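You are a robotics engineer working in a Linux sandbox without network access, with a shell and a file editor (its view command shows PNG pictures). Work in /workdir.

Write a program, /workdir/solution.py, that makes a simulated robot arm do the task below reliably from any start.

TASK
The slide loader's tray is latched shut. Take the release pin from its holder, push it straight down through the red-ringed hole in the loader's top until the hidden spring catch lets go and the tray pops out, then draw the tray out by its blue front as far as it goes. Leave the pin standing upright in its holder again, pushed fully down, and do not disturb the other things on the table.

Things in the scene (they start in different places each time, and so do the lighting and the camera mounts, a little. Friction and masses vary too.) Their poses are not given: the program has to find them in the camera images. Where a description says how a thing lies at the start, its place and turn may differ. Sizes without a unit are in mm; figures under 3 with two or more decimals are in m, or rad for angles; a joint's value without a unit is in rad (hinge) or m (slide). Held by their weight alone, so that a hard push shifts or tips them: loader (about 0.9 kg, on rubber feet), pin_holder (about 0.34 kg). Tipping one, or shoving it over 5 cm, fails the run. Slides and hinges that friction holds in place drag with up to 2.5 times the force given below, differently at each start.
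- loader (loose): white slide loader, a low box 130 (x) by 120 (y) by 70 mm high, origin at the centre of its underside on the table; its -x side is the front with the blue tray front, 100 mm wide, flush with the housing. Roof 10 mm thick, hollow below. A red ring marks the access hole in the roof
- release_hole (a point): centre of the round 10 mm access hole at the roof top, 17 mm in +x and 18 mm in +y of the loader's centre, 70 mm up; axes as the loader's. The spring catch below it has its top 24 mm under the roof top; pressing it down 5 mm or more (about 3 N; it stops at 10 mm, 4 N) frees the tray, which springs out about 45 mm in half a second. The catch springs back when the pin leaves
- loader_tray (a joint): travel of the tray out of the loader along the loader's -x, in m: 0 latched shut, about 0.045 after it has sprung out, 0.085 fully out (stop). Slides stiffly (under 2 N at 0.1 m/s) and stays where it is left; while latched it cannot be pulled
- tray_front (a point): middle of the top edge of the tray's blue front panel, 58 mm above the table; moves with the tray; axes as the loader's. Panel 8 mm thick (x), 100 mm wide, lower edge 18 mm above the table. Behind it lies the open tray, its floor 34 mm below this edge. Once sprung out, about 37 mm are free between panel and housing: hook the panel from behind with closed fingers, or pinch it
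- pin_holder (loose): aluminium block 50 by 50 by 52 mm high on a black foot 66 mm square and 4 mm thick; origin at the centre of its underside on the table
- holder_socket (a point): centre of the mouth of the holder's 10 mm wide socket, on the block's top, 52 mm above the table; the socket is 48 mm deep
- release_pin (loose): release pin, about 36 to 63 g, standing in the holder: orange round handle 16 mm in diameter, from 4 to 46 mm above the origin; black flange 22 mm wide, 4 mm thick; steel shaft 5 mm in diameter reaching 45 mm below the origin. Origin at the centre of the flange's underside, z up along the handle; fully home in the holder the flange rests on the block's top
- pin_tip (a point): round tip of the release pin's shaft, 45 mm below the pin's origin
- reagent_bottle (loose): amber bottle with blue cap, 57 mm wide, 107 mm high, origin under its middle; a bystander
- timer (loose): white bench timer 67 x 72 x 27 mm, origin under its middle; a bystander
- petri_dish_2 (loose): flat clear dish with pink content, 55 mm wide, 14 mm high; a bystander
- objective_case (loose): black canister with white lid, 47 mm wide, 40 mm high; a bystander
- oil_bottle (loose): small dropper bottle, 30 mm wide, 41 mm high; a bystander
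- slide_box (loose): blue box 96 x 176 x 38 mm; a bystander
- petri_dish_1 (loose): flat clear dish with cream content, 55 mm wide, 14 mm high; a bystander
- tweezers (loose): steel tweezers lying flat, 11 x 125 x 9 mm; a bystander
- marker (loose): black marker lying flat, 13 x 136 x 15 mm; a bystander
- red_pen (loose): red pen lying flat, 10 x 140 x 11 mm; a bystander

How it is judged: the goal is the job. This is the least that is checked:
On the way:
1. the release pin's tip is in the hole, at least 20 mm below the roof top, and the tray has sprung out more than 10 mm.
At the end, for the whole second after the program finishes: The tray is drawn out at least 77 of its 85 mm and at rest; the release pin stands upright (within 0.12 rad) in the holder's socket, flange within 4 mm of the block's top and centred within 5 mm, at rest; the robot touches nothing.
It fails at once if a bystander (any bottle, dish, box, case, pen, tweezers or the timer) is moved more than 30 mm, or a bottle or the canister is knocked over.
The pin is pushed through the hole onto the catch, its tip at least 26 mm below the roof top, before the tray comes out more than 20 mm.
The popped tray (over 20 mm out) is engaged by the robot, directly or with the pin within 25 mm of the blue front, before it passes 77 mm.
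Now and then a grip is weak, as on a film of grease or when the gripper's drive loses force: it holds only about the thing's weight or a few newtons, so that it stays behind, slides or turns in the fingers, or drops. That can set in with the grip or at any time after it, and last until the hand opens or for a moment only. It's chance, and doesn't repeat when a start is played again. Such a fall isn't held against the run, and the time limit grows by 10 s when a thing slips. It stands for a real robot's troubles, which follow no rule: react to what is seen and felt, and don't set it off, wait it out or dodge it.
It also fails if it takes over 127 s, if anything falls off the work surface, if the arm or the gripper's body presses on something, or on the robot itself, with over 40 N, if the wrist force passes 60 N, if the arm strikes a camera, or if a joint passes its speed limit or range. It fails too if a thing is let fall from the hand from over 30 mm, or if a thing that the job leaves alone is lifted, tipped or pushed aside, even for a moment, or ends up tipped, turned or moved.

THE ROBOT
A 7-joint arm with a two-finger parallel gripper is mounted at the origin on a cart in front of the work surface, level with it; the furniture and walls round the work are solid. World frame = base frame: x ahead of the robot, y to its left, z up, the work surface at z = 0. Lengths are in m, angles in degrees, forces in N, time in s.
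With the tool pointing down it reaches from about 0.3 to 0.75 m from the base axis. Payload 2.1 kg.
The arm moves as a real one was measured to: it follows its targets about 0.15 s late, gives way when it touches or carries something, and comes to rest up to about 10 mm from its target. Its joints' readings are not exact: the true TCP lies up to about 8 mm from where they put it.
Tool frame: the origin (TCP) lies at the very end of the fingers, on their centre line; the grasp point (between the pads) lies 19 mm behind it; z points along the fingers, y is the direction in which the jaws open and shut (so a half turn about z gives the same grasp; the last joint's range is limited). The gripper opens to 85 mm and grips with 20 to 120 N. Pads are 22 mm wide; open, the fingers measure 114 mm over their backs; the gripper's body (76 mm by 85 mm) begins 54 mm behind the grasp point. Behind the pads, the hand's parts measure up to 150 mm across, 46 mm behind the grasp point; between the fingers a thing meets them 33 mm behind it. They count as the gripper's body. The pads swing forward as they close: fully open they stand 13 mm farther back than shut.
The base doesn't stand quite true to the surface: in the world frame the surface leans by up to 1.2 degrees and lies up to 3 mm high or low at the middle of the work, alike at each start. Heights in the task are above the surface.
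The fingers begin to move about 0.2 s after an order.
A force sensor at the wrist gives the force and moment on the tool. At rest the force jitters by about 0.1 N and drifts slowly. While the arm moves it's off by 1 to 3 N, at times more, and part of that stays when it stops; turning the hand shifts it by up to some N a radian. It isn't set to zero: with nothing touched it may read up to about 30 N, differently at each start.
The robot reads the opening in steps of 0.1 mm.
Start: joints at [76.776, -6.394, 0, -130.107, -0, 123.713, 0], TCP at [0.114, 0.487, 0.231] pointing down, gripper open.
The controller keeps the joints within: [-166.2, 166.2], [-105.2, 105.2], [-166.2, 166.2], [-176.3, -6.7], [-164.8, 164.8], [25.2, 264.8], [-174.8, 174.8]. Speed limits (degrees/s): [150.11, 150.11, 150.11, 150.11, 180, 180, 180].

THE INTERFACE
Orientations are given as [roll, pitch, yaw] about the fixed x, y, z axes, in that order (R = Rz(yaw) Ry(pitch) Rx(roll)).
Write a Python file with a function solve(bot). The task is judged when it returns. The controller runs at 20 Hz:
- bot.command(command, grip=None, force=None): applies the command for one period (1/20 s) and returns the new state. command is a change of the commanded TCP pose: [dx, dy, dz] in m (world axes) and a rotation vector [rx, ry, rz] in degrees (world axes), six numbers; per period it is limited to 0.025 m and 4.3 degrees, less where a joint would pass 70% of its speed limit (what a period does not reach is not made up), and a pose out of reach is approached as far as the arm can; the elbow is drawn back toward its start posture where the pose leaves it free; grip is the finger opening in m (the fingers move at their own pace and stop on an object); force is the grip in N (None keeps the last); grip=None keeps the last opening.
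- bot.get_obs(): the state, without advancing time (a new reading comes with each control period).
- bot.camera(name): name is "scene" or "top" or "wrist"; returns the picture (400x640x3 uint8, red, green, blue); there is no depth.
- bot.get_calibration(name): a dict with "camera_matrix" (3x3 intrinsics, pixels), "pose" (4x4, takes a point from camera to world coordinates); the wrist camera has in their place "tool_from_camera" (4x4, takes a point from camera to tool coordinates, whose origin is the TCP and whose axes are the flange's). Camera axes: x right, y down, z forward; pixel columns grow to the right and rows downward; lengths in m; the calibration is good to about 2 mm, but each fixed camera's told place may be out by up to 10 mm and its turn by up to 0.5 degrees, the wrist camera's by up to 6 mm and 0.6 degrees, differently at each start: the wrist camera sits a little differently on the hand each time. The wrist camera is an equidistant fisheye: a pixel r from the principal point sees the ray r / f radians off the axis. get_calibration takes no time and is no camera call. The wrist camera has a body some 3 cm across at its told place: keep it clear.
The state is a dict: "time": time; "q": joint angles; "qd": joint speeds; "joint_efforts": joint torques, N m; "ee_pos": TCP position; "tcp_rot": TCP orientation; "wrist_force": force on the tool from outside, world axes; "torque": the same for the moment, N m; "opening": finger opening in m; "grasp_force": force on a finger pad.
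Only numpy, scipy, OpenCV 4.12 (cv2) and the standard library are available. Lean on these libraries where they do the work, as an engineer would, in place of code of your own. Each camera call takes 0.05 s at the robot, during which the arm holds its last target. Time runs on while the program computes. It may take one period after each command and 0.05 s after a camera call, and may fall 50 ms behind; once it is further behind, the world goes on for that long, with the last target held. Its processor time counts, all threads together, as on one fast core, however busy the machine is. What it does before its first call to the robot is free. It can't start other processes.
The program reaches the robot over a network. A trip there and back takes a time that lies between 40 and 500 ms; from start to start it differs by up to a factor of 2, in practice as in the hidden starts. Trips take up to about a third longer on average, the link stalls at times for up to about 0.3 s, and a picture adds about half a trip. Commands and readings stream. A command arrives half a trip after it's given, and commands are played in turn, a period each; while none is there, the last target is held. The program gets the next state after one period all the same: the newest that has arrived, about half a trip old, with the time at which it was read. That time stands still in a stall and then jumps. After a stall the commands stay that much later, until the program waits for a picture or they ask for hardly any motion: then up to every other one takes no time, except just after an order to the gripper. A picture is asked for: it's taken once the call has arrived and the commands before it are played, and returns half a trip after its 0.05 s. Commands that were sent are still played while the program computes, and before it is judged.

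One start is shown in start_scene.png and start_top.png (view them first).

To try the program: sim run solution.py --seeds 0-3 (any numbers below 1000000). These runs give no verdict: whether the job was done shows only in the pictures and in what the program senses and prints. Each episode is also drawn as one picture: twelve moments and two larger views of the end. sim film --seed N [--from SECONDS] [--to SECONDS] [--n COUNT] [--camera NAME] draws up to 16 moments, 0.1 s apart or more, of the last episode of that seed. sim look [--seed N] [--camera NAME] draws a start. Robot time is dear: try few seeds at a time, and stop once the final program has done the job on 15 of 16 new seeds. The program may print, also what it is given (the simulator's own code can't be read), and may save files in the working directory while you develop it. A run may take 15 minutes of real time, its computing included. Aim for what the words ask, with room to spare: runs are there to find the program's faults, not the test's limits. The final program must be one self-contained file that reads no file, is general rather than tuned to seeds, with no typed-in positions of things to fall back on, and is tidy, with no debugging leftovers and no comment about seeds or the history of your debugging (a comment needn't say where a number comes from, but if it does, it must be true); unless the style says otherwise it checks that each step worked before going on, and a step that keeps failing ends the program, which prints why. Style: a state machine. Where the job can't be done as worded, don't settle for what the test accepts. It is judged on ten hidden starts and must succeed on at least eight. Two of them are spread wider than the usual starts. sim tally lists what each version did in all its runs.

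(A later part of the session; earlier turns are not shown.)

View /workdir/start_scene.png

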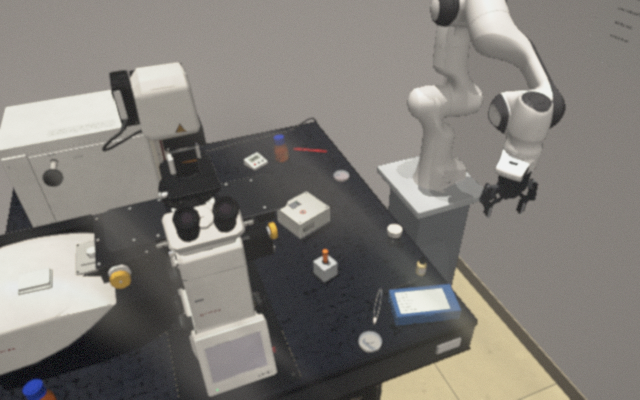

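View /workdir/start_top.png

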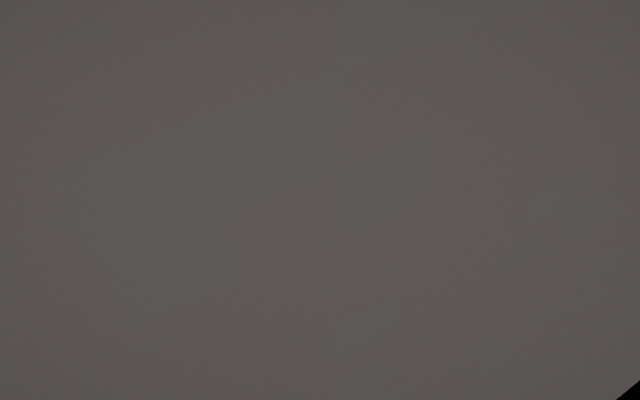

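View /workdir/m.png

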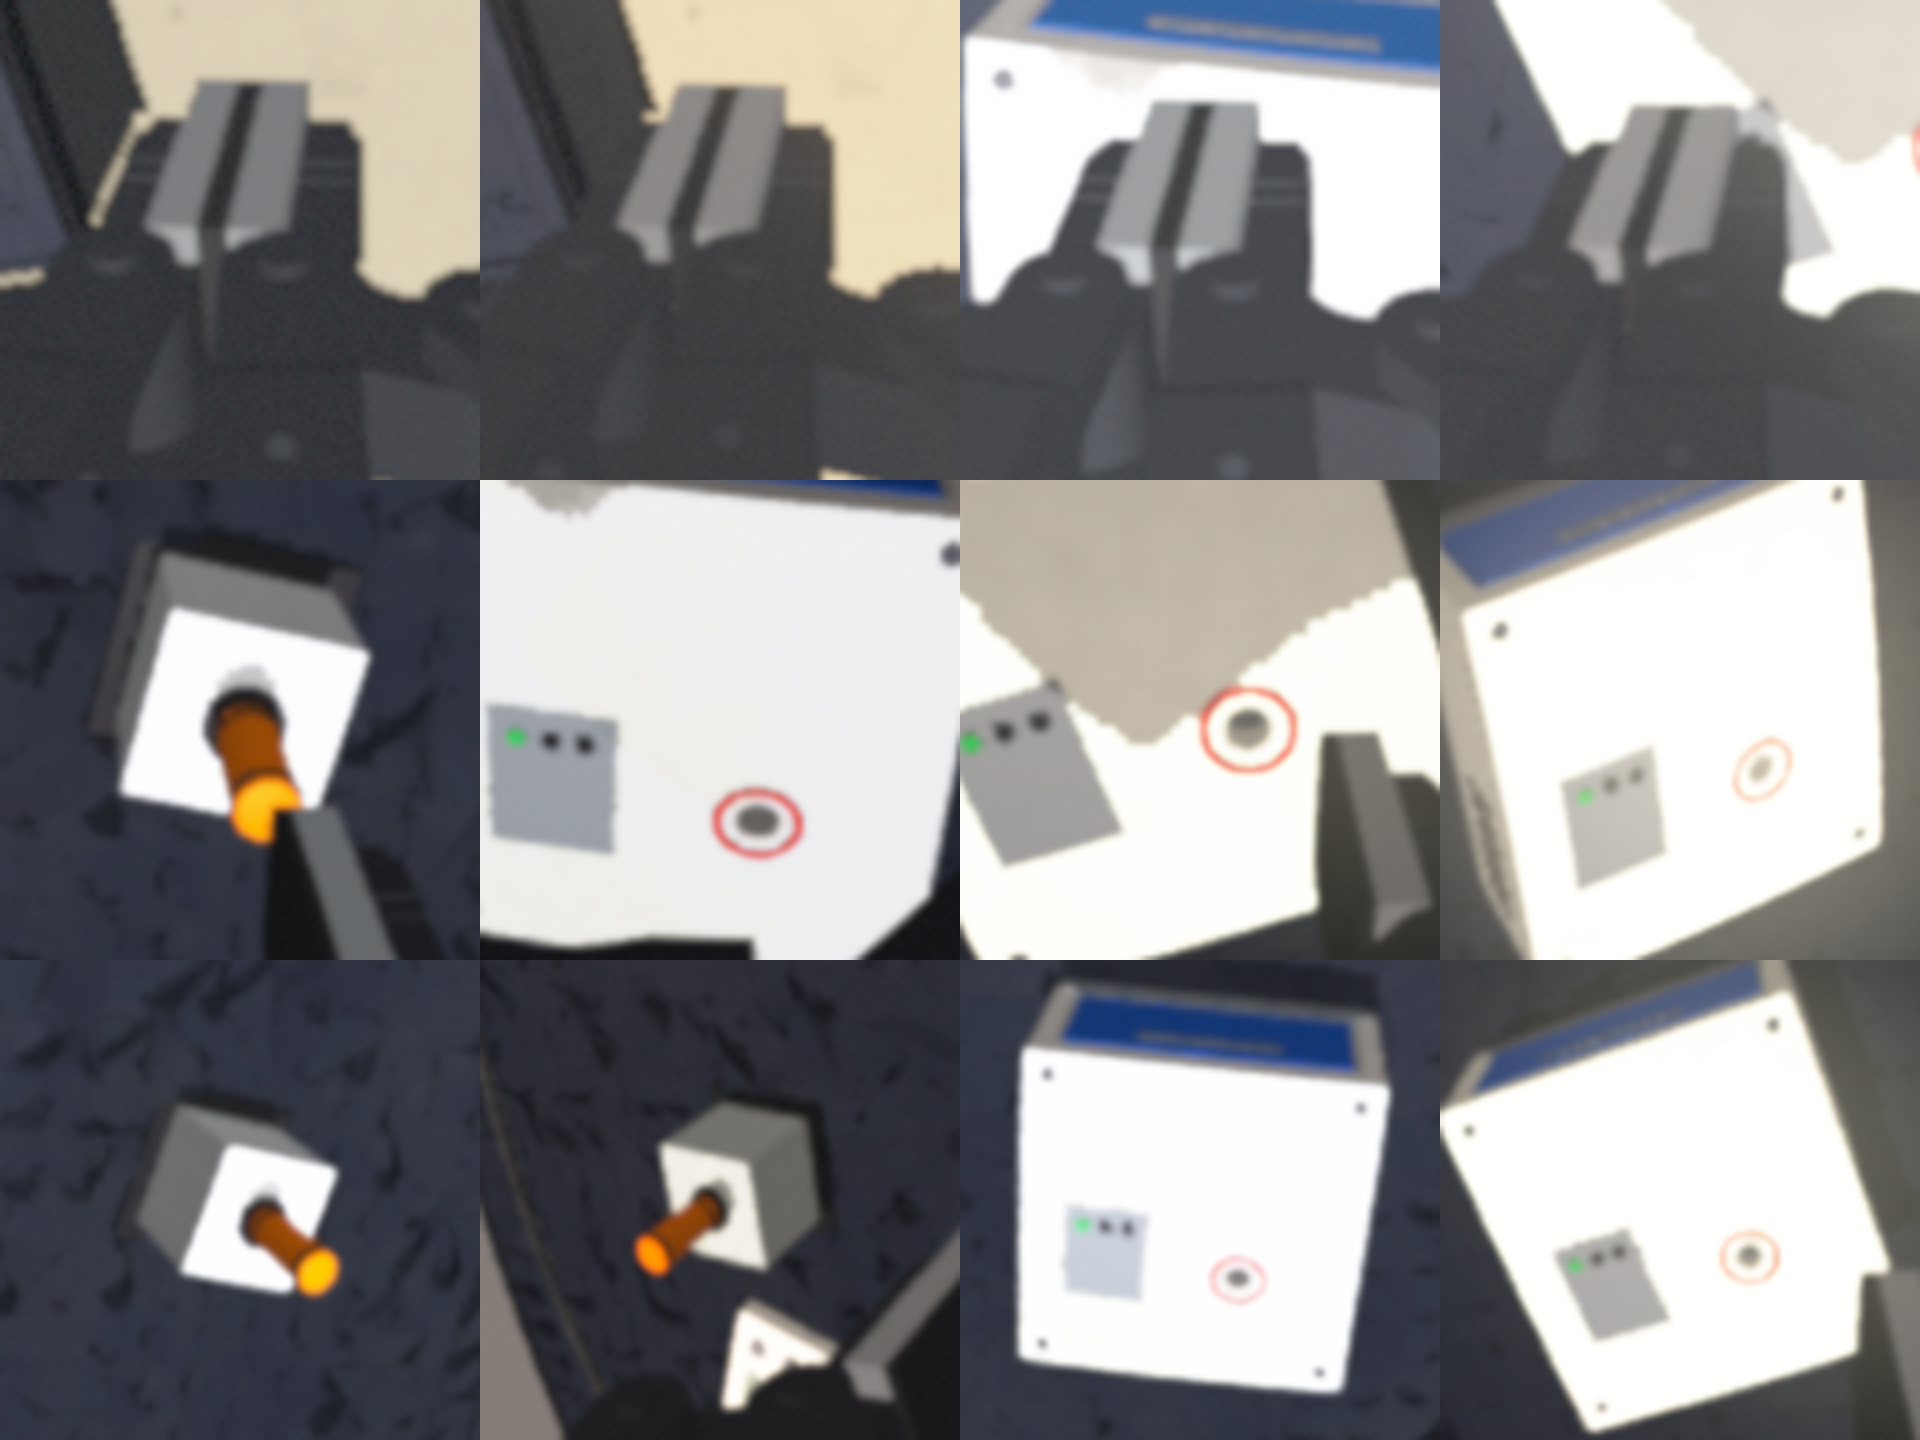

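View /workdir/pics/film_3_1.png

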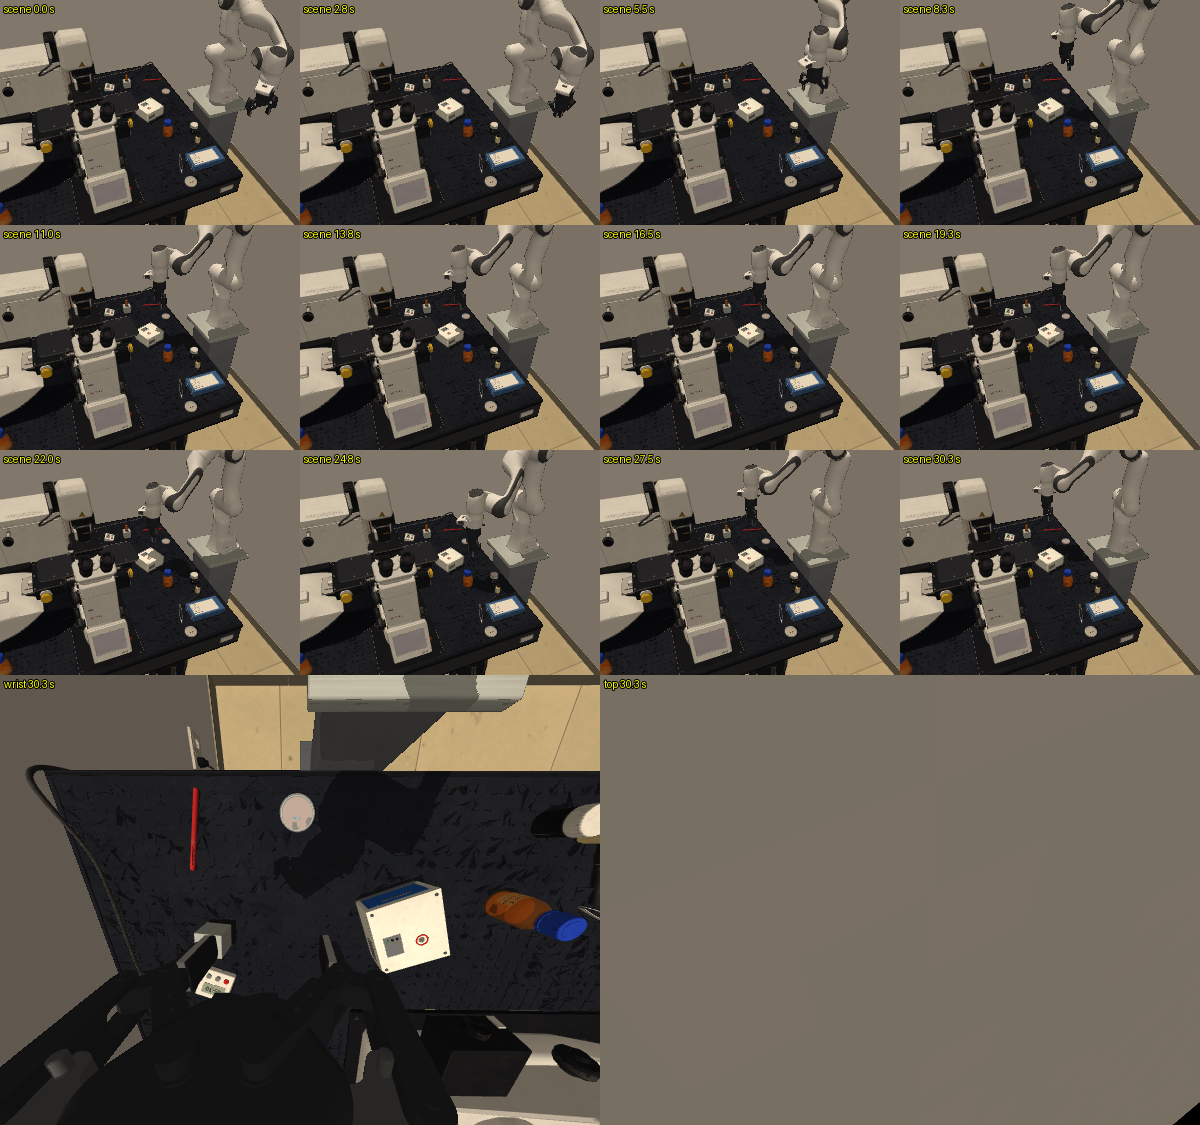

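```bash
cd /workdir; cat > dev/kin.py <<'E'
import numpy as np
from scipy.spatial.transform import Rotation as Rot
DH=[(0,.333,0),(0,0,-90),(0,.316,90),(.0825,0,90),(-.0825,.384,-90),(0,0,90),(.088,0,90)]
def frames(q):
    T=np.eye(4);F=[]
    for (a,d,al),t in zip(DH,np.radians(q)):
        al=np.radians(al);ca,sa,c,s=np.cos(al),np.sin(al),np.cos(t),np.sin(t)
        T=T@np.array([[c,-s,0,a],[s*ca,c*ca,-sa,-d*sa],[s*sa,c*sa,ca,d*ca],[0,0,0,1]]);F.append(T)
    return F
def jac(q,p):
    return np.array([np.r_[np.cross(T[:3,2],p-T[:3,3]),T[:3,2]] for T in frames(q)]).T
E
cat > dev/v2.py <<'E'
import pickle,sys; sys.path.insert(0,'dev')
from kin import *
np.set_printoptions(precision=2,suppress=True,linewidth=190)
D=pickle.load(open('data/s1252_1.pkl','rb'));L=D['log']
for i in (0,200,400):
    s=L[i][2];T=frames(s['q'])[-1]
    print(T[:3,:3].T@(s['ee_pos']-T[:3,3])*1e3,(Rot.from_matrix(T[:3,:3]).inv()*Rot.from_euler('xyz',s['tcp_rot'],degrees=True)).as_rotvec(degrees=True))
lag=9
for i in range(46,len(L)-lag,5):
    p,r,_=L[i];s=L[i+lag][2]
    e=np.r_[p-s['ee_pos'],(Rot.from_euler('xyz',r,degrees=True)*Rot.from_euler('xyz',s['tcp_rot'],degrees=True).inv()).as_rotvec()]
    print(i,p*1e3,s['q'],np.degrees(np.linalg.pinv(jac(s['q'],s['ee_pos']))@e),s['qd'].round(0))
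E
python3 dev/v2.py
```

```text
[ -0.   -0.  280.4] [ 0. -0. -0.]
[ -0.   -0.  280.4] [ 0. -0. -0.]
[ -0.   -0.  280.4] [ 0. -0.  0.]
46 [114.54 485.98 231.3 ] [  76.77   -6.44    0.   -130.17    0.    123.71   -0.  ] [-0.02 -0.06 -0.02 -0.06 -0.    0.    0.03] [-0.  0.  0.  0.  0.  0. -0.]
51 [122.31 472.76 233.17] [  76.48   -6.61   -0.56 -130.65   -0.    123.71    0.  ] [-0.26 -1.86 -0.15 -1.5  -0.12 -0.05  0.96] [-4. -4. -4. -6. -0.  0.  0.]
56 [139.59 443.33 237.33] [  74.92   -9.48   -1.82 -133.46    0.    123.57    0.82] [-0.46 -3.29 -0.04 -2.66 -0.49 -0.23  2.12] [ -8. -19.  -6. -16.   0.  -3.   6.]
61 [164.42 401.06 243.31] [  72.16  -15.2    -3.55 -138.16   -0.21  122.46    2.69] [-0.88 -3.54  0.16 -2.87 -1.08 -0.15  2.77] [-14. -25.  -8. -20.  -3.  -6.   9.]
66 [194.8  349.34 250.62] [  68.12  -21.55   -5.66 -142.93   -1.49  120.78    4.94] [-1.45 -3.95  0.22 -2.9  -1.24 -0.38  3.07] [-20. -27.  -9. -19.  -7.  -9.   9.]
71 [228.75 291.54 258.79] [  62.38  -28.2    -8.21 -147.05   -3.48  118.34    6.96] [-1.9  -3.75  0.28 -2.45 -1.28 -0.63  3.  ] [-26. -25. -11. -14.  -9. -11.   7.]
76 [264.29 231.03 267.34] [  54.72  -34.11  -11.2  -149.77   -6.01  115.56    8.25] [-1.75 -2.62  0.51 -1.52 -1.04 -0.68  2.65] [-31. -18. -11.  -6. -10. -10.   3.]
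81 [299.44 171.2  275.8 ] [  47.06  -37.23  -13.94 -150.38   -8.21  113.66    8.56] [-1.95 -1.65  0.32 -0.7  -1.03 -0.94  2.45] [-32.  -8. -11.   0.  -8.  -5.   0.]
86 [332.2  115.43 283.68] [  39.06  -38.09  -16.53 -149.8    -9.96  113.14    8.56] [-1.45 -0.17  0.35  0.7  -0.75 -1.52  2.  ] [-29.   0.  -9.   6.  -5.  -1.   0.]
91 [360.6   67.08 290.52] [  32.71  -37.73  -18.44 -147.94  -10.75  112.91    8.56] [-1.09  1.91  0.05  1.85 -0.69 -1.62  1.59] [-24.   6.  -6.   9.  -1.   0.  -0.]
96 [382.64  29.55 295.82] [  27.43  -35.04  -19.47 -145.11  -10.8   112.91    8.56] [-0.63  2.29 -0.08  2.13 -0.43 -1.53  1.09] [-18.  14.  -2.  12.  -0.   0.  -0.]
101 [396.36   6.2  299.12] [  23.63  -31.87  -19.57 -142.38  -10.8   112.91    8.56] [-0.2   1.53 -0.17  1.67  0.22 -1.39  0.6 ] [-11.  10.   0.   9.   0.  -0.   0.]
106 [400.   0. 300.] [  21.56  -30.22  -19.08 -141.12  -10.57  112.91    8.56] [ 0.19  0.7  -0.02  1.04  0.58 -1.29  0.14] [-7.  3.  6.  1.  3.  0.  0.]
111 [400.   0. 300.] [  19.76  -29.89  -17.18 -141.07   -9.72  112.91    8.54] [ 0.21  0.64 -0.37  0.95  0.6  -1.14 -0.6 ] [-8.  1.  7. -0.  3. -0. -1.]
116 [400.   0. 300.] [  15.9   -29.36  -13.85 -141.07   -8.    112.91    7.18] [ 0.29  0.62 -0.42  0.89  0.67 -0.89 -0.79] [-0.  0.  0.  0. -0. -0. -0.]
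121 [400.2    0.   299.59] [  15.77  -29.32  -13.73 -141.06   -7.91  112.91    7.1 ] [ 0.28  0.65 -0.42  0.87  0.64 -0.81 -0.78] [-3.  1.  2.  0.  2.  0. -1.]
126 [406.25   0.   287.5 ] [  14.73  -28.11  -12.94 -141.07   -7.29  113.1     6.51] [ 0.29  1.18 -0.57  0.35  0.6   1.19 -0.81] [-5. 10.  3.  0.  3.  6. -3.]
131 [417.51   0.   264.99] [  13.61  -24.61  -12.29 -141.34   -6.51  116.27    5.71] [ 0.25  1.03 -0.59 -0.08  0.67  1.97 -0.9 ] [-4. 15.  2. -2.  3. 16. -3.]
136 [429.63   0.   240.74] [  12.64  -20.8   -11.74 -141.77   -5.73  120.29    4.95] [ 0.24  1.06 -0.58 -0.06  0.8   2.14 -1.02] [-4. 16.  2. -1.  3. 16. -3.]
141 [438.28   0.   223.44] [  11.78  -17.59  -11.15 -141.82   -5.02  123.41    4.32] [ 0.22  0.78 -0.51 -0.07  0.88  1.94 -1.08] [-4. 11.  3. -0.  3. 10. -2.]
146 [440.   0. 220.] [  10.81  -16.2   -10.29 -141.82   -4.51  124.74    3.9 ] [ 0.17  0.03 -0.41 -0.06  0.83  1.19 -1.03] [-4. -0.  3.  0.  1.  0. -1.]
151 [440.   0. 220.] [   8.51  -16.2    -8.07 -141.82   -3.77  124.78    3.31] [ 0.18  0.14 -0.41 -0.07  0.86  1.19 -1.04] [-1.  0.  0.  0.  0. -0. -0.]
156 [440.   0. 220.] [   8.47  -16.2    -8.03 -141.82   -3.76  124.78    3.3 ] [ 0.19  0.15 -0.41 -0.07  0.87  1.19 -1.05] [-0. -0.  0. -0. -0. -0. -0.]
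161 [442.   0. 220.] [   8.36  -16.2    -7.92 -141.82   -3.7   124.85    3.25] [ 0.2   0.51 -0.42  0.28  0.89  1.13 -1.07] [-2.  0.  2. -0.  1.  1. -1.]
166 [442.   0. 220.] [   7.79  -16.2    -7.37 -141.82   -3.48  124.9     3.09] [ 0.19  0.53 -0.41  0.27  0.87  1.09 -1.05] [-2. -0.  2. -0.  1. -0. -1.]
171 [442.   0. 220.] [   7.24  -16.2    -6.83 -141.82   -3.31  124.9     2.95] [ 0.19  0.55 -0.41  0.27  0.87  1.09 -1.05] [-2. -0.  2. -0.  1. -0. -1.]
176 [444.   0. 220.] [   6.73  -16.13   -6.34 -141.75   -3.12  125.      2.8 ] [ 0.2   0.85 -0.42  0.55  0.9   1.01 -1.08] [-2.  1.  2.  1.  1.  0. -1.]
181 [444.   0. 220.] [   6.4   -15.97   -6.02 -141.64   -3.01  125.01    2.71] [ 0.2   0.69 -0.41  0.44  0.89  1.   -1.07] [-1.  0.  1.  0.  0.  0. -0.]
186 [444.   0. 220.] [   5.96  -15.95   -5.59 -141.63   -2.86  125.01    2.6 ] [ 0.2   0.69 -0.41  0.43  0.89  1.   -1.07] [-2. -0.  2.  0.  1.  0. -0.]
191 [446.   0. 220.] [   5.55  -15.85   -5.2  -141.51   -2.72  125.05    2.49] [ 0.2   0.95 -0.42  0.66  0.92  0.98 -1.09] [-2.  1.  1.  2.  1.  0. -1.]
196 [446.   0. 220.] [   5.17  -15.57   -4.83 -141.3    -2.58  125.05    2.38] [ 0.19  0.68 -0.4   0.44  0.9   0.97 -1.07] [-1.  0.  1.  0.  0.  0. -0.]
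201 [446.   0. 220.] [   4.84  -15.55   -4.51 -141.28   -2.48  125.05    2.3 ] [ 0.19  0.67 -0.4   0.43  0.9   0.97 -1.08] [-1.  0.  1.  0.  0. -0. -0.]
206 [444.   0. 220.] [   4.53  -15.55   -4.2  -141.28   -2.39  125.05    2.24] [ 0.18  0.32 -0.39  0.08  0.88  0.97 -1.06] [-1. -0.  1.  0.  0.  0. -0.]
211 [444.   0. 220.] [   4.27  -15.55   -3.94 -141.29   -2.32  125.05    2.18] [ 0.18  0.33 -0.4   0.08  0.89  0.97 -1.07] [-1. -0.  1. -0.  0. -0. -0.]
216 [443.   0. 220.] [   3.99  -15.55   -3.68 -141.28   -2.23  125.05    2.11] [ 0.18  0.15 -0.39 -0.09  0.88  0.97 -1.06] [-1. -0.  1.  0.  0. -0. -0.]
221 [442.   0. 220.] [   3.75  -15.55   -3.44 -141.28   -2.17  125.05    2.05] [ 0.17 -0.02 -0.39 -0.27  0.88  0.97 -1.05] [-1. -0.  1.  0.  0.  0. -0.]
226 [442.   0. 220.] [   3.54  -15.55   -3.23 -141.28   -2.1   125.05    2.  ] [ 0.17 -0.01 -0.39 -0.27  0.88  0.97 -1.05] [-1.  0.  1. -0.  0.  0. -0.]
231 [440.   0. 220.] [   3.36  -15.55   -3.05 -141.28   -2.04  125.06    1.96] [ 0.17 -0.36 -0.38 -0.62  0.86  0.96 -1.04] [-1. -0.  1. -0.  0. -0. -0.]
236 [440.   0. 220.] [   3.18  -15.55   -2.88 -141.38   -1.99  125.05    1.92] [ 0.17 -0.36 -0.38 -0.52  0.87  0.97 -1.05] [-1.  0.  1. -0.  0. -0. -0.]
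241 [440.   0. 220.] [   3.01  -15.55   -2.72 -141.38   -1.93  125.05    1.88] [ 0.17 -0.36 -0.38 -0.52  0.87  0.97 -1.05] [-1. -0.  1.  0.  0. -0. -0.]
246 [440.   2. 220.] [   2.89  -15.55   -2.54 -141.38   -1.85  125.05    1.85] [ 0.24 -0.36 -0.26 -0.52  0.89  0.97 -0.84] [ 0.  0.  1.  0.  1.  0. -0.]
251 [440.   2. 220.] [   2.86  -15.55   -2.28 -141.38   -1.76  125.06    1.85] [ 0.13 -0.35 -0.38 -0.52  0.85  0.96 -0.88] [-1.  0.  0. -0.  0. -0.  0.]
256 [440.   2. 220.] [   2.73  -15.55   -2.21 -141.38   -1.74  125.06    1.85] [ 0.16 -0.35 -0.35 -0.52  0.86  0.97 -0.9 ] [-0.  0.  0.  0.  0.  0. -0.]
261 [440.   4. 220.] [   2.68  -15.55   -2.01 -141.38   -1.64  125.05    1.85] [ 0.19 -0.34 -0.27 -0.52  0.85  0.97 -0.72] [-0.  0.  2. -0.  1. -0.  0.]
266 [440.   4. 220.] [   2.64  -15.55   -1.85 -141.38   -1.59  125.05    1.85] [ 0.12 -0.34 -0.34 -0.52  0.84  0.97 -0.74] [-0. -0.  0. -0. -0. -0. -0.]
271 [440.   4. 220.] [   2.56  -15.55   -1.8  -141.38   -1.57  125.05    1.86] [ 0.14 -0.34 -0.33 -0.52  0.83  0.97 -0.76] [-0. -0.  1.  0.  0. -0.  0.]
276 [440.   6. 220.] [   2.56  -15.55   -1.53 -141.38   -1.46  125.05    1.85] [ 0.11 -0.33 -0.31 -0.52  0.83  0.97 -0.58] [ 0.  0.  0.  0.  0. -0. -0.]
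281 [440.   6. 220.] [   2.53  -15.55   -1.54 -141.38   -1.46  125.05    1.85] [ 0.13 -0.33 -0.29 -0.51  0.83  0.97 -0.58] [-0. -0.  0.  0. -0. -0.  0.]
286 [440.   5. 220.] [   2.5   -15.55   -1.53 -141.38   -1.45  125.05    1.85] [ 0.09 -0.34 -0.35 -0.51  0.8   0.97 -0.69] [-1. -0.  0.  0.  0. -0. -0.]
291 [440.   4. 220.] [   2.27  -15.55   -1.53 -141.38   -1.45  125.05    1.85] [ 0.15 -0.34 -0.33 -0.52  0.81  0.97 -0.83] [-0. -0.  0.  0. -0.  0. -0.]
296 [440.   4. 220.] [   2.27  -15.55   -1.53 -141.38   -1.45  125.05    1.85] [ 0.15 -0.34 -0.32 -0.52  0.81  0.97 -0.83] [ 0.  0.  0.  0. -0.  0. -0.]
301 [440.   2. 220.] [   2.2   -15.55   -1.53 -141.38   -1.45  125.05    1.85] [ 0.08 -0.34 -0.44 -0.52  0.77  0.97 -1.06] [-1.  0.  0.  0.  0.  0. -0.]
306 [440.   2. 220.] [   2.03  -15.55   -1.53 -141.38   -1.45  125.05    1.78] [ 0.16 -0.34 -0.36 -0.52  0.8   0.97 -1.01] [ 0. -0.  0.  0.  0.  0.  0.]
311 [440.   2. 220.] [   2.03  -15.55   -1.53 -141.38   -1.45  125.05    1.78] [ 0.16 -0.34 -0.36 -0.52  0.8   0.97 -1.01] [ 0. -0. -0. -0. -0.  0.  0.]
316 [440.   0. 220.] [   1.88  -15.55   -1.53 -141.38   -1.45  125.05    1.65] [ 0.12 -0.34 -0.42 -0.53  0.78  0.97 -1.12] [-1. -0.  0.  0.  0. -0. -1.]
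321 [440.   0. 220.] [   1.77  -15.55   -1.53 -141.38   -1.45  125.05    1.54] [ 0.16 -0.34 -0.36 -0.52  0.8   0.97 -1.03] [ 0. -0.  0.  0. -0.  0. -0.]
326 [440.   0. 220.] [   1.77  -15.55   -1.53 -141.38   -1.46  125.05    1.54] [ 0.16 -0.35 -0.36 -0.52  0.8   0.97 -1.03] [-0.  0.  0.  0. -0.  0. -0.]
331 [442.96   0.   215.56] [   1.77  -15.55   -1.53 -141.41   -1.45  125.05    1.54] [ 0.17  0.53 -0.37 -0.34  0.81  1.69 -1.03] [ 0.  0.  0. -1. -0.  0. -0.]
336 [452.66   0.   201.02] [   1.78  -13.8    -1.53 -141.52   -1.45  126.95    1.53] [ 0.15  1.69 -0.38  0.35  0.89  2.12 -1.1 ] [-0. 12.  0. -0.  0. 12.  0.]
341 [464.95   0.   182.57] [   1.75  -11.87   -1.53 -141.48   -1.45  128.82    1.53] [ 0.15  3.51 -0.38  1.22  1.    3.1  -1.18] [-0.  7. -0.  1. -0.  9. -0.]
346 [475.52   0.   166.73] [   1.72   -8.59   -1.53 -140.85   -1.45  131.7     1.53] [ 0.12  3.53 -0.33  1.62  1.15  2.48 -1.29] [-0. 16.  0.  4.  0. 11.  0.]
351 [480.   0. 160.] [   1.67   -5.07   -1.51 -139.58   -1.45  133.74    1.52] [ 0.05  1.41 -0.23  0.9   1.25  1.29 -1.37] [-0.  9.  0.  4.  0.  4. -0.]
356 [480.   0. 160.] [   1.63   -4.1    -1.47 -138.99   -1.43  134.06    1.51] [ 0.03  0.43 -0.2   0.31  1.25  0.96 -1.38] [-0.  0.  0.  1.  0.  0.  0.]
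361 [480.   0. 160.] [   1.57   -4.1    -1.4  -138.93   -1.43  134.06    1.51] [ 0.03  0.43 -0.2   0.26  1.26  0.96 -1.38] [ 0.  0. -0. -0.  0. -0.  0.]
366 [480.   0. 160.] [   1.57   -4.1    -1.4  -138.94   -1.43  134.05    1.51] [ 0.03  0.43 -0.2   0.26  1.26  0.96 -1.38] [-0.  0.  0. -0.  0.  0. -0.]
371 [480.   0. 160.] [   1.56   -4.1    -1.39 -138.93   -1.43  134.06    1.51] [ 0.03  0.43 -0.2   0.26  1.26  0.96 -1.38] [-0.  0.  0.  0.  0. -0. -0.]
376 [480.   0. 160.] [   1.54   -4.1    -1.37 -138.93   -1.43  134.06    1.51] [ 0.03  0.43 -0.2   0.26  1.26  0.96 -1.38] [-0.  0.  0.  0. -0.  0.  0.]
381 [480.   0. 160.] [   1.52   -4.1    -1.35 -138.93   -1.43  134.05    1.51] [ 0.03  0.43 -0.2   0.26  1.26  0.96 -1.38] [-0. -0. -0.  0.  0. -0.  0.]
386 [480.   0. 160.] [   1.49   -4.1    -1.32 -138.93   -1.42  134.05    1.51] [ 0.03  0.43 -0.2   0.26  1.26  0.96 -1.38] [ 0. -0.  0. -0.  0. -0.  0.]
391 [480.   0. 160.] [   1.48   -4.1    -1.31 -138.93   -1.42  134.06    1.51] [ 0.03  0.43 -0.2   0.26  1.26  0.96 -1.38] [-0.  0.  0. -0.  0. -0. -0.]
396 [477.04  14.81 162.96] [   1.49   -4.1    -0.27 -138.93   -1.06  134.06    1.52] [ 0.32 -0.3   0.23 -0.1   1.05  0.56  0.26] [-0.  0. 10.  0.  3. -0.  1.]
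401 [469.63  51.85 170.37] [   2.55   -4.33    2.35 -138.88   -0.54  134.05    4.03] [ 0.67 -1.61  0.71 -0.67  0.98 -0.46  1.93] [ 9. -3. 11.  0.  2.  0. 17.]
406 [460. 100. 180.] [   5.75   -5.68    5.53 -138.88    0.02  133.69    9.7 ] [ 0.46 -1.51  0.49 -0.41  0.98 -1.57  1.8 ] [13. -6. 12. -0.  2. -4. 23.]
411 [450.37 148.15 189.63] [   9.04   -6.82    8.31 -138.49    0.49  132.5    15.39] [ 0.39 -0.75  0.41  0.46  1.01 -1.98  1.68] [13. -2. 10.  4.  2. -5. 22.]
416 [442.96 185.19 197.04] [  11.82   -6.94   10.13 -137.18    0.7   131.24   19.95] [ 0.31 -0.32  0.32  0.77  1.   -1.99  1.46] [10. -0.  5.  5.  0. -5. 15.]
421 [440. 200. 200.] [  13.62   -6.94   10.6  -136.32    0.7   130.42   22.42] [ 0.09 -0.03  0.03  0.71  0.95 -1.68  0.78] [ 3.  0. -0.  2.  0. -2.  4.]
426 [440. 200. 200.] [  13.75   -6.94   10.54 -136.25    0.7   130.29   22.67] [ 0.06 -0.02 -0.03  0.64  0.93 -1.54  0.54] [ 0.  0. -1. -0. -0. -0. -0.]
431 [440. 200. 200.] [  15.5    -6.94    8.76 -136.25    0.7   130.25   22.77] [ 0.06  0.01  0.03  0.64  0.66 -1.5   0.66] [ 0.  0. -0. -0. -0. -0.  0.]
436 [440. 200. 200.] [  15.52   -6.94    8.73 -136.25    0.7   130.25   22.77] [ 0.06  0.01  0.03  0.64  0.65 -1.49  0.66] [ 1.  0. -1. -0.  0. -0. -0.]
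441 [440.  188.8 200. ] [  15.65   -6.94    7.75 -136.25    0.7   129.98   22.77] [-0.04 -0.72 -0.22 -0.21  0.61 -1.12 -0.52] [ 0. -0. -8. -0. -0. -2. -0.]
446 [440.  158.4 200. ] [  15.63   -7.34    4.81 -137.07    0.7   129.81   20.77] [-0.21 -2.14 -0.48 -1.47  0.25 -0.73 -1.67] [ -1.  -5. -15.  -7.  -0.  -0. -15.]
451 [440.  113.6 200. ] [  14.32   -9.39    1.29 -139.25    0.7   129.8    16.29] [-0.45 -2.3  -0.67 -1.69 -0.51 -0.57 -1.93] [ -9. -10. -14.  -9.  -0.  -0. -22.]
456 [440.   59.2 200. ] [  11.34  -11.59   -2.73 -141.46   -0.09  129.8    10.12] [-0.4  -1.93 -0.49 -1.32 -0.88 -0.53 -1.7 ] [-13.  -7. -16.  -7.  -5.  -0. -25.]
461 [440.   0. 200.] [   7.93  -12.76   -6.59 -142.53   -1.3   129.8     3.79] [-0.56 -1.55 -0.68 -0.94 -1.   -0.56 -2.01] [-15.  -3. -16.  -2.  -5.   0. -27.]
466 [440.  -59.2 200. ] [   4.16  -12.93  -10.27 -142.61   -2.36  129.8    -2.85] [-0.62 -0.85 -0.79 -0.15 -1.01 -0.63 -2.22] [-16.   0. -14.   0.  -4.  -0. -27.]
471 [ 440.  -113.6  200. ] [   0.24  -12.92  -13.54 -142.01   -2.97  129.8    -9.67] [-0.38  0.85 -0.62  1.13 -0.81 -0.72 -1.94] [-14.   1. -11.   4.  -1.   0. -25.]
476 [ 440.  -158.4  200. ] [  -3.04  -11.75  -15.64 -140.37   -3.01  129.8   -15.2 ] [-0.28  1.9  -0.64  1.88 -0.53 -0.84 -1.94] [-13.   9.  -6.   9.   0.   0. -20.]
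481 [ 440.  -188.8  200. ] [  -5.92   -9.35  -16.56 -138.05   -3.01  129.8   -19.39] [-0.1   1.41 -0.44  1.6   0.04 -0.99 -1.61] [-10.   8.  -1.   8.   0.   0. -12.]
486 [ 440. -200.  200.] [  -7.55   -7.95  -16.57 -136.71   -3.01  129.8   -21.36] [ 0.07  0.8  -0.18  1.11  0.39 -1.07 -1.12] [-2.  2.  0.  2.  0. -0. -3.]
491 [ 440. -200.  200.] [  -8.34   -7.8   -15.72 -136.6    -3.01  129.8   -21.52] [ 0.03  0.68 -0.22  0.99  0.52 -1.06 -1.06] [-4. -0.  5.  0.  0.  0. -0.]
```

```bash
cd /workdir; cat dev/kin.py > dev/p2.py; cat >> dev/p2.py <<'E'
import pickle, os, glob
def solve(bot):
    s=bot.get_obs(); log=[]; shots=[]
    C=dict(p=s['ee_pos'].copy(),R=Rot.from_euler('xyz',s['tcp_rot'],degrees=True))
    def step(p,R,grip=None):
        d=np.r_[p-C['p'],(R*C['R'].inv()).as_rotvec(degrees=True)]
        s=bot.command(d,grip=grip); C['p']=np.array(p);C['R']=R
        log.append((C['p'].copy(),R.as_euler('xyz',degrees=True),s)); return s
    def hold(n,grip=None):
        for _ in range(n): step(C['p'],C['R'],grip)
    def move(p,yaw,T):
        p0,R0=C['p'].copy(),C['R']; R1=Rot.from_euler('xyz',[180,0,yaw],degrees=True)
        rv=(R1*R0.inv()).as_rotvec(); n=int(T*20)
        for i in range(1,n+1):
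            u=i/n;u=u*u*(3-2*u)
            step(p0+u*(np.array(p)-p0),Rot.from_rotvec(rv*u)*R0)
    def ramp(v,n):
        for _ in range(n): step(C['p']+v[:3]/n,Rot.from_rotvec(v[3:]/n)*C['R'])
    def shot(tag,cam='wrist'):
        im=bot.camera(cam); s=bot.get_obs(); shots.append((tag,cam,im,s))
    shot('start'); hold(25,0.0); shot('closed'); hold(1,0.085)
    move([0.40,0,0.30],0,3.0); hold(15); shot('survey')
    for p,y in (([0.46,0.05,0.22],50),([0.46,-0.05,0.22],-50),([0.5,0,0.17],0)):
        move(p,y,2); hold(15); shot('v')
    hold(40)
    s=bot.get_obs(); J=jac(s['q'],s['ee_pos']); print(len(log))
    for v in [J[:,j]*np.radians(a) for j,a in ((0,1.5),(1,2),(3,2),(4,3),(5,3),(6,3))]+[np.eye(6)[k]*0.015 for k in range(3)]:
        ramp(v,14);hold(12);ramp(-2*v,28);hold(12);ramp(v,14);hold(12)
    k=len(glob.glob('/workdir/data/s*.pkl'))
    pickle.dump(dict(log=log,shots=shots,cal={n:bot.get_calibration(n) for n in('wrist','scene')}),open(f'/workdir/data/id.pkl','wb'))
E
sim run dev/p2.py --seeds 3; python3 -c "import matplotlib; print(matplotlib.__version__)"
```

```text
seed 3: ran (60.58 s)
  peaks (forces smoothed over 0.04 s; joint_speed as a share of its limit): {'wrist_N': 0.68, 'joint_speed': 0.36}
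  printed:
    306
seed 3 drawn, picture: /workdir/pics/film_4_3.png
1 run
Traceback (most recent call last):
  File "<string>", line 1, in <module>
    import matplotlib; print(matplotlib.__version__)
    ^^^^^^^^^^^^^^^^^
ModuleNotFoundError: No module named 'matplotlib'
```

```bash
cd /workdir; cat > dev/plot.py <<'E'
import cv2,numpy as np
COL=[(255,0,0),(0,140,0),(0,0,255),(200,0,200),(0,160,200),(0,0,0),(150,150,0)]
def plot(rows,f,W=1900,H=240):
    out=[]
    for name,t,ys in rows:
        im=np.full((H,W,3),255,'u1'); ys=np.atleast_2d(ys); lo,hi=np.nanmin(ys),np.nanmax(ys); hi+=1e-9
        X=lambda t_:(50+(t_-t[0])/(t[-1]-t[0])*(W-60)); Y=lambda y:H-15-(y-lo)/(hi-lo)*(H-30)
        st=10**np.floor(np.log10((hi-lo)/2)); st*= 5 if (hi-lo)/st>12 else 1
        for g in np.arange(np.ceil(lo/st)*st,hi,st):
            cv2.line(im,(50,int(Y(g))),(W,int(Y(g))),(220,)*3); cv2.putText(im,f'{g:.3g}',(0,int(Y(g))+4),0,.4,(0,0,0))
        ts=max(1,round((t[-1]-t[0])/25))
        for g in np.arange(np.ceil(t[0]),t[-1],ts):
            cv2.line(im,(int(X(g)),0),(int(X(g)),H),(230,)*3); cv2.putText(im,f'{g:.0f}',(int(X(g)),H-2),0,.4,(0,0,0))
        for y,c in zip(ys,COL): cv2.polylines(im,[np.c_[X(t),Y(y)].astype('i4')],False,c,1,cv2.LINE_AA)
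        cv2.putText(im,name,(60,14),0,.5,(0,0,0)); out.append(im)
    cv2.imwrite(f,np.vstack(out))
E
cat > dev/v3.py <<'E'
import pickle,sys; sys.path.insert(0,'dev')
from kin import *; from plot import plot
D=pickle.load(open('data/id.pkl','rb'));L=D['log'][290:]
t=np.array([l[2]['time'] for l in L]); n=len(L)
print(np.round(t-np.arange(n)*.05,3)[::20])
q=np.array([l[2]['q'] for l in L]); tau=np.array([l[2]['joint_efforts'] for l in L])
lag=6
lead=[]
for i in range(n):
    p,r,_=L[max(i-lag,0)];s=L[i][2]
    e=np.r_[p-s['ee_pos'],(Rot.from_euler('xyz',r,degrees=True)*Rot.from_euler('xyz',s['tcp_rot'],degrees=True).inv()).as_rotvec()]
    lead.append(np.degrees(np.linalg.pinv(jac(s['q'],s['ee_pos']))@e))
lead=np.array(lead)
plot([(f'j{j+1}',t,[q[:,j]-q[0,j],q[:,j]-q[0,j]+lead[:,j],lead[:,j],tau[:,j]-tau[0,j]]) for j in range(7)],'m.png')
E
python3 dev/v3.py
```

View /workdir/m.png

```text
[16.875 16.858 16.875 16.875 16.875 16.883 16.875 16.875 16.85  16.875
 16.883 16.875 16.867 16.867 16.875 16.867 16.883 16.85  16.875 16.875
 16.875 16.875 16.867 16.875 16.875 16.867 16.867 16.875 16.883 16.883
 16.875 16.858 16.875 16.883 16.875 16.867 16.875 16.875 16.875 16.867
 16.875 16.875 16.883]
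```

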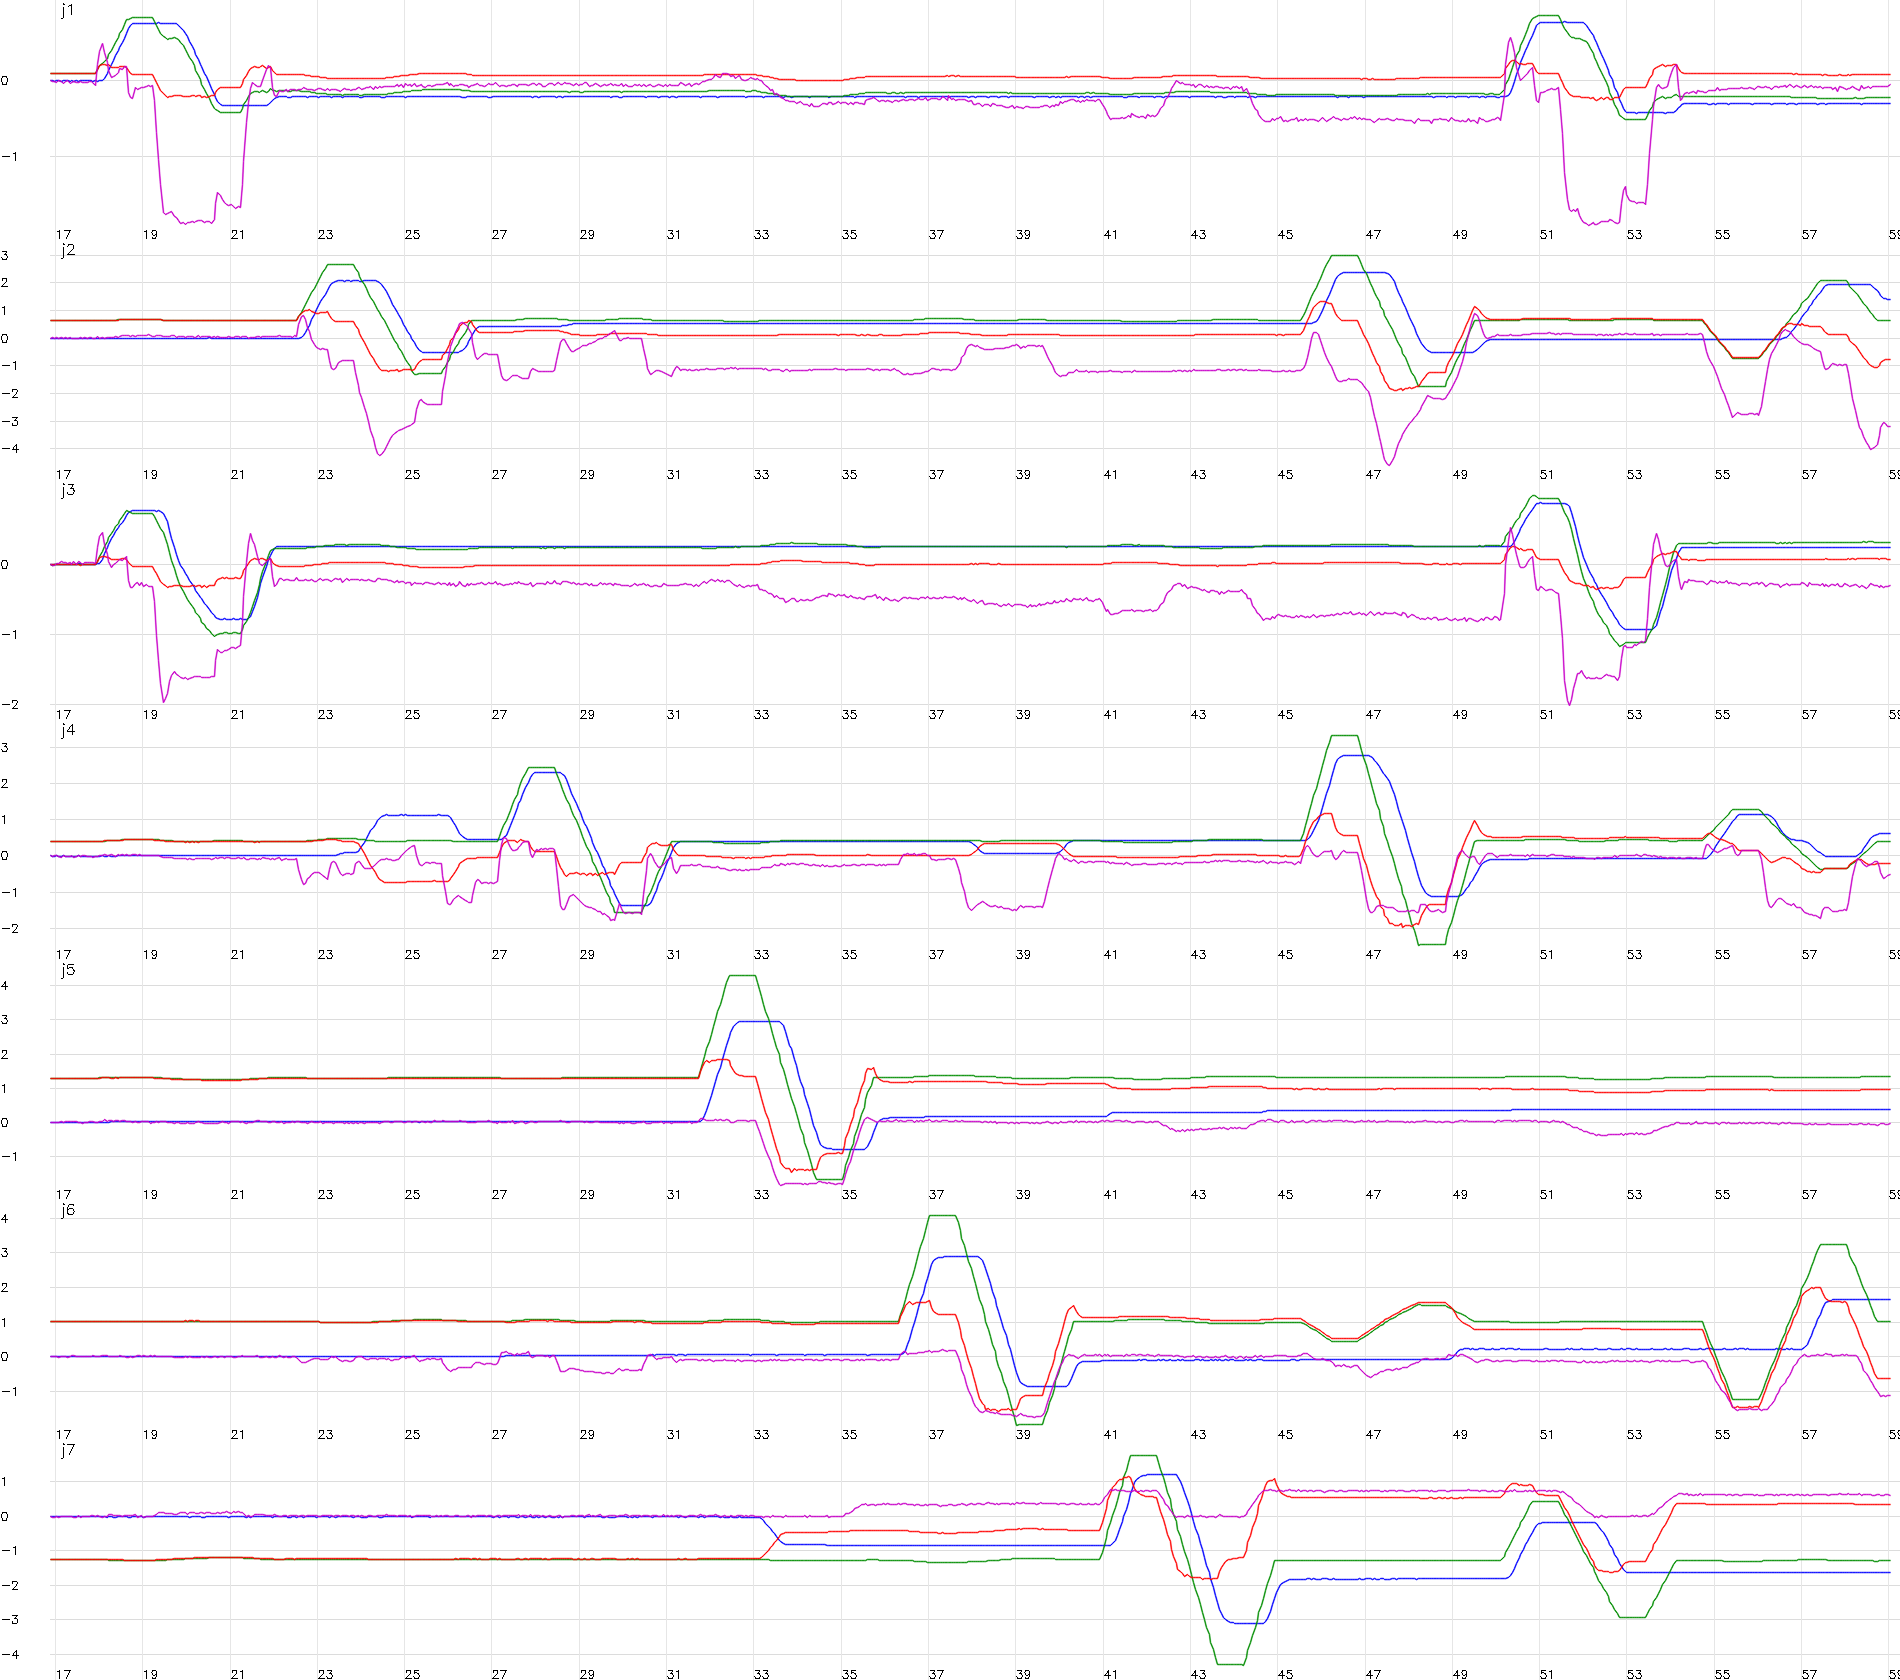

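```bash
cd /workdir; cat >> dev/v3.py <<'E'
np.set_printoptions(precision=3,suppress=True,linewidth=190)
from scipy.optimize import least_squares
qd=np.array([l[2]['qd'] for l in L]); P=np.array([np.r_[l[0],l[1]] for l in L])
still=[i for i in range(20,n) if np.abs(P[i-lag-4:i-lag+2]-P[i-lag]).max()<1e-9]
print(len(still))
Js=[jac(q[i],L[i][2]['ee_pos']) for i in still]; Jf=[jac(q[i],frames(q[i])[-1][:3,3]+.107*frames(q[i])[-1][:3,2]) for i in still]
dq=np.radians(q[still]-q[0]); le=np.radians(lead[still]); T=tau[still]
for js,cols in (([1,3,5],[1,3,5]),([0,2,4,6],[0,2,4,6])):
    A=np.c_[le[:,cols],dq[:,cols],np.ones(len(still))]
    X=np.linalg.lstsq(A,T[:,js],rcond=1e-6)[0]; print(X.T,(A@X-T[:,js]).std(0))
for JJ in (Js,Jf):
    J=JJ[0]; print(np.diag([40,30,50,25,35,25,10])+J.T@np.diag([750]*3+[15]*3)@J)
    print(np.diag([40,30,50,25,35,25,10])+J.T@np.diag([400]*3+[15]*3)@J)
E
python3 dev/v3.py
```

```text
[16.875 16.858 16.875 16.875 16.875 16.883 16.875 16.875 16.85  16.875
 16.883 16.875 16.867 16.867 16.875 16.867 16.883 16.85  16.875 16.875
 16.875 16.875 16.867 16.875 16.875 16.867 16.867 16.875 16.883 16.883
 16.875 16.858 16.875 16.883 16.875 16.867 16.875 16.875 16.875 16.867
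 16.875 16.875 16.883]
212
[[ 225.785 -169.901  -44.657  -21.292  -12.139   -3.041  -28.038]
 [-169.17   246.026   66.243  -13.267   11.627    2.807   21.514]
 [ -47.046   68.801   54.374   -2.25     1.938    2.058    2.378]] [0.049 0.028 0.019]
[[189.762 172.81   -0.918 -13.978 -14.869  27.891   0.619  -0.216  -0.144]
 [218.369 246.776  -0.864 -14.37   12.741 -26.068  -2.647   0.897  -0.02 ]
 [  5.828  -7.51   49.987   9.297   1.084  -1.357  -0.329  -0.238   0.59 ]
 [-10.679  -8.746   9.457  24.587   1.167  -1.835  -0.131  -0.224  -0.012]] [0.031 0.033 0.02  0.016]
[[ 237.57    -0.585  195.222    1.227   45.43     3.135  -14.996]
 [  -0.585  247.238   -0.65  -229.793    1.144  -80.314   -0.256]
 [ 195.222   -0.65   242.925    1.29    44.317    3.115  -14.979]
 [   1.227 -229.793    1.29   347.344   -1.656  143.173    0.258]
 [  45.43     1.144   44.317   -1.656   66.938    0.      10.002]
 [   3.135  -80.314    3.115  143.173    0.     104.776    0.   ]
 [ -14.996   -0.256  -14.979    0.258   10.002    0.      25.   ]]
[[ 152.371   -0.312  111.114    0.654   19.49     1.79   -14.996]
 [  -0.312  152.86    -0.347 -129.556    0.597  -49.833   -0.256]
 [ 111.114   -0.347  159.893    0.688   18.71     1.776  -14.979]
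 [   0.654 -129.556    0.688  203.917   -0.883   83.357    0.258]
 [  19.49     0.597   18.71    -0.883   59.033    0.      10.002]
 [   1.79   -49.833    1.776   83.357    0.      74.547    0.   ]
 [ -14.996   -0.256  -14.979    0.258   10.002    0.      25.   ]]
[[ 239.323    0.016  199.343    0.095   -2.329    1.464  -14.996]
 [   0.016  229.417   -0.01  -170.389    0.1    -46.232   -0.256]
 [ 199.343   -0.01   249.383    0.118   -2.728    1.461  -14.979]
 [   0.095 -170.389    0.118  246.357   -0.19    67.509    0.258]
 [  -2.329    0.1     -2.728   -0.19    50.333    0.      10.002]
 [   1.464  -46.232    1.461   67.509    0.      54.395    0.   ]
 [ -14.996   -0.256  -14.979    0.258   10.002    0.      25.   ]]
[[153.305   0.008 113.311   0.05   -5.981   0.899 -14.996]
 [  0.008 143.356  -0.005 -97.874   0.04  -31.655  -0.256]
 [113.311  -0.005 163.338   0.063  -6.381   0.894 -14.979]
 [  0.05  -97.874   0.063 150.057  -0.101  43.003   0.258]
 [ -5.981   0.04   -6.381  -0.101  50.177   0.     10.002]
 [  0.899 -31.655   0.894  43.003   0.     47.677   0.   ]
 [-14.996  -0.256 -14.979   0.258  10.002   0.     25.   ]]
```

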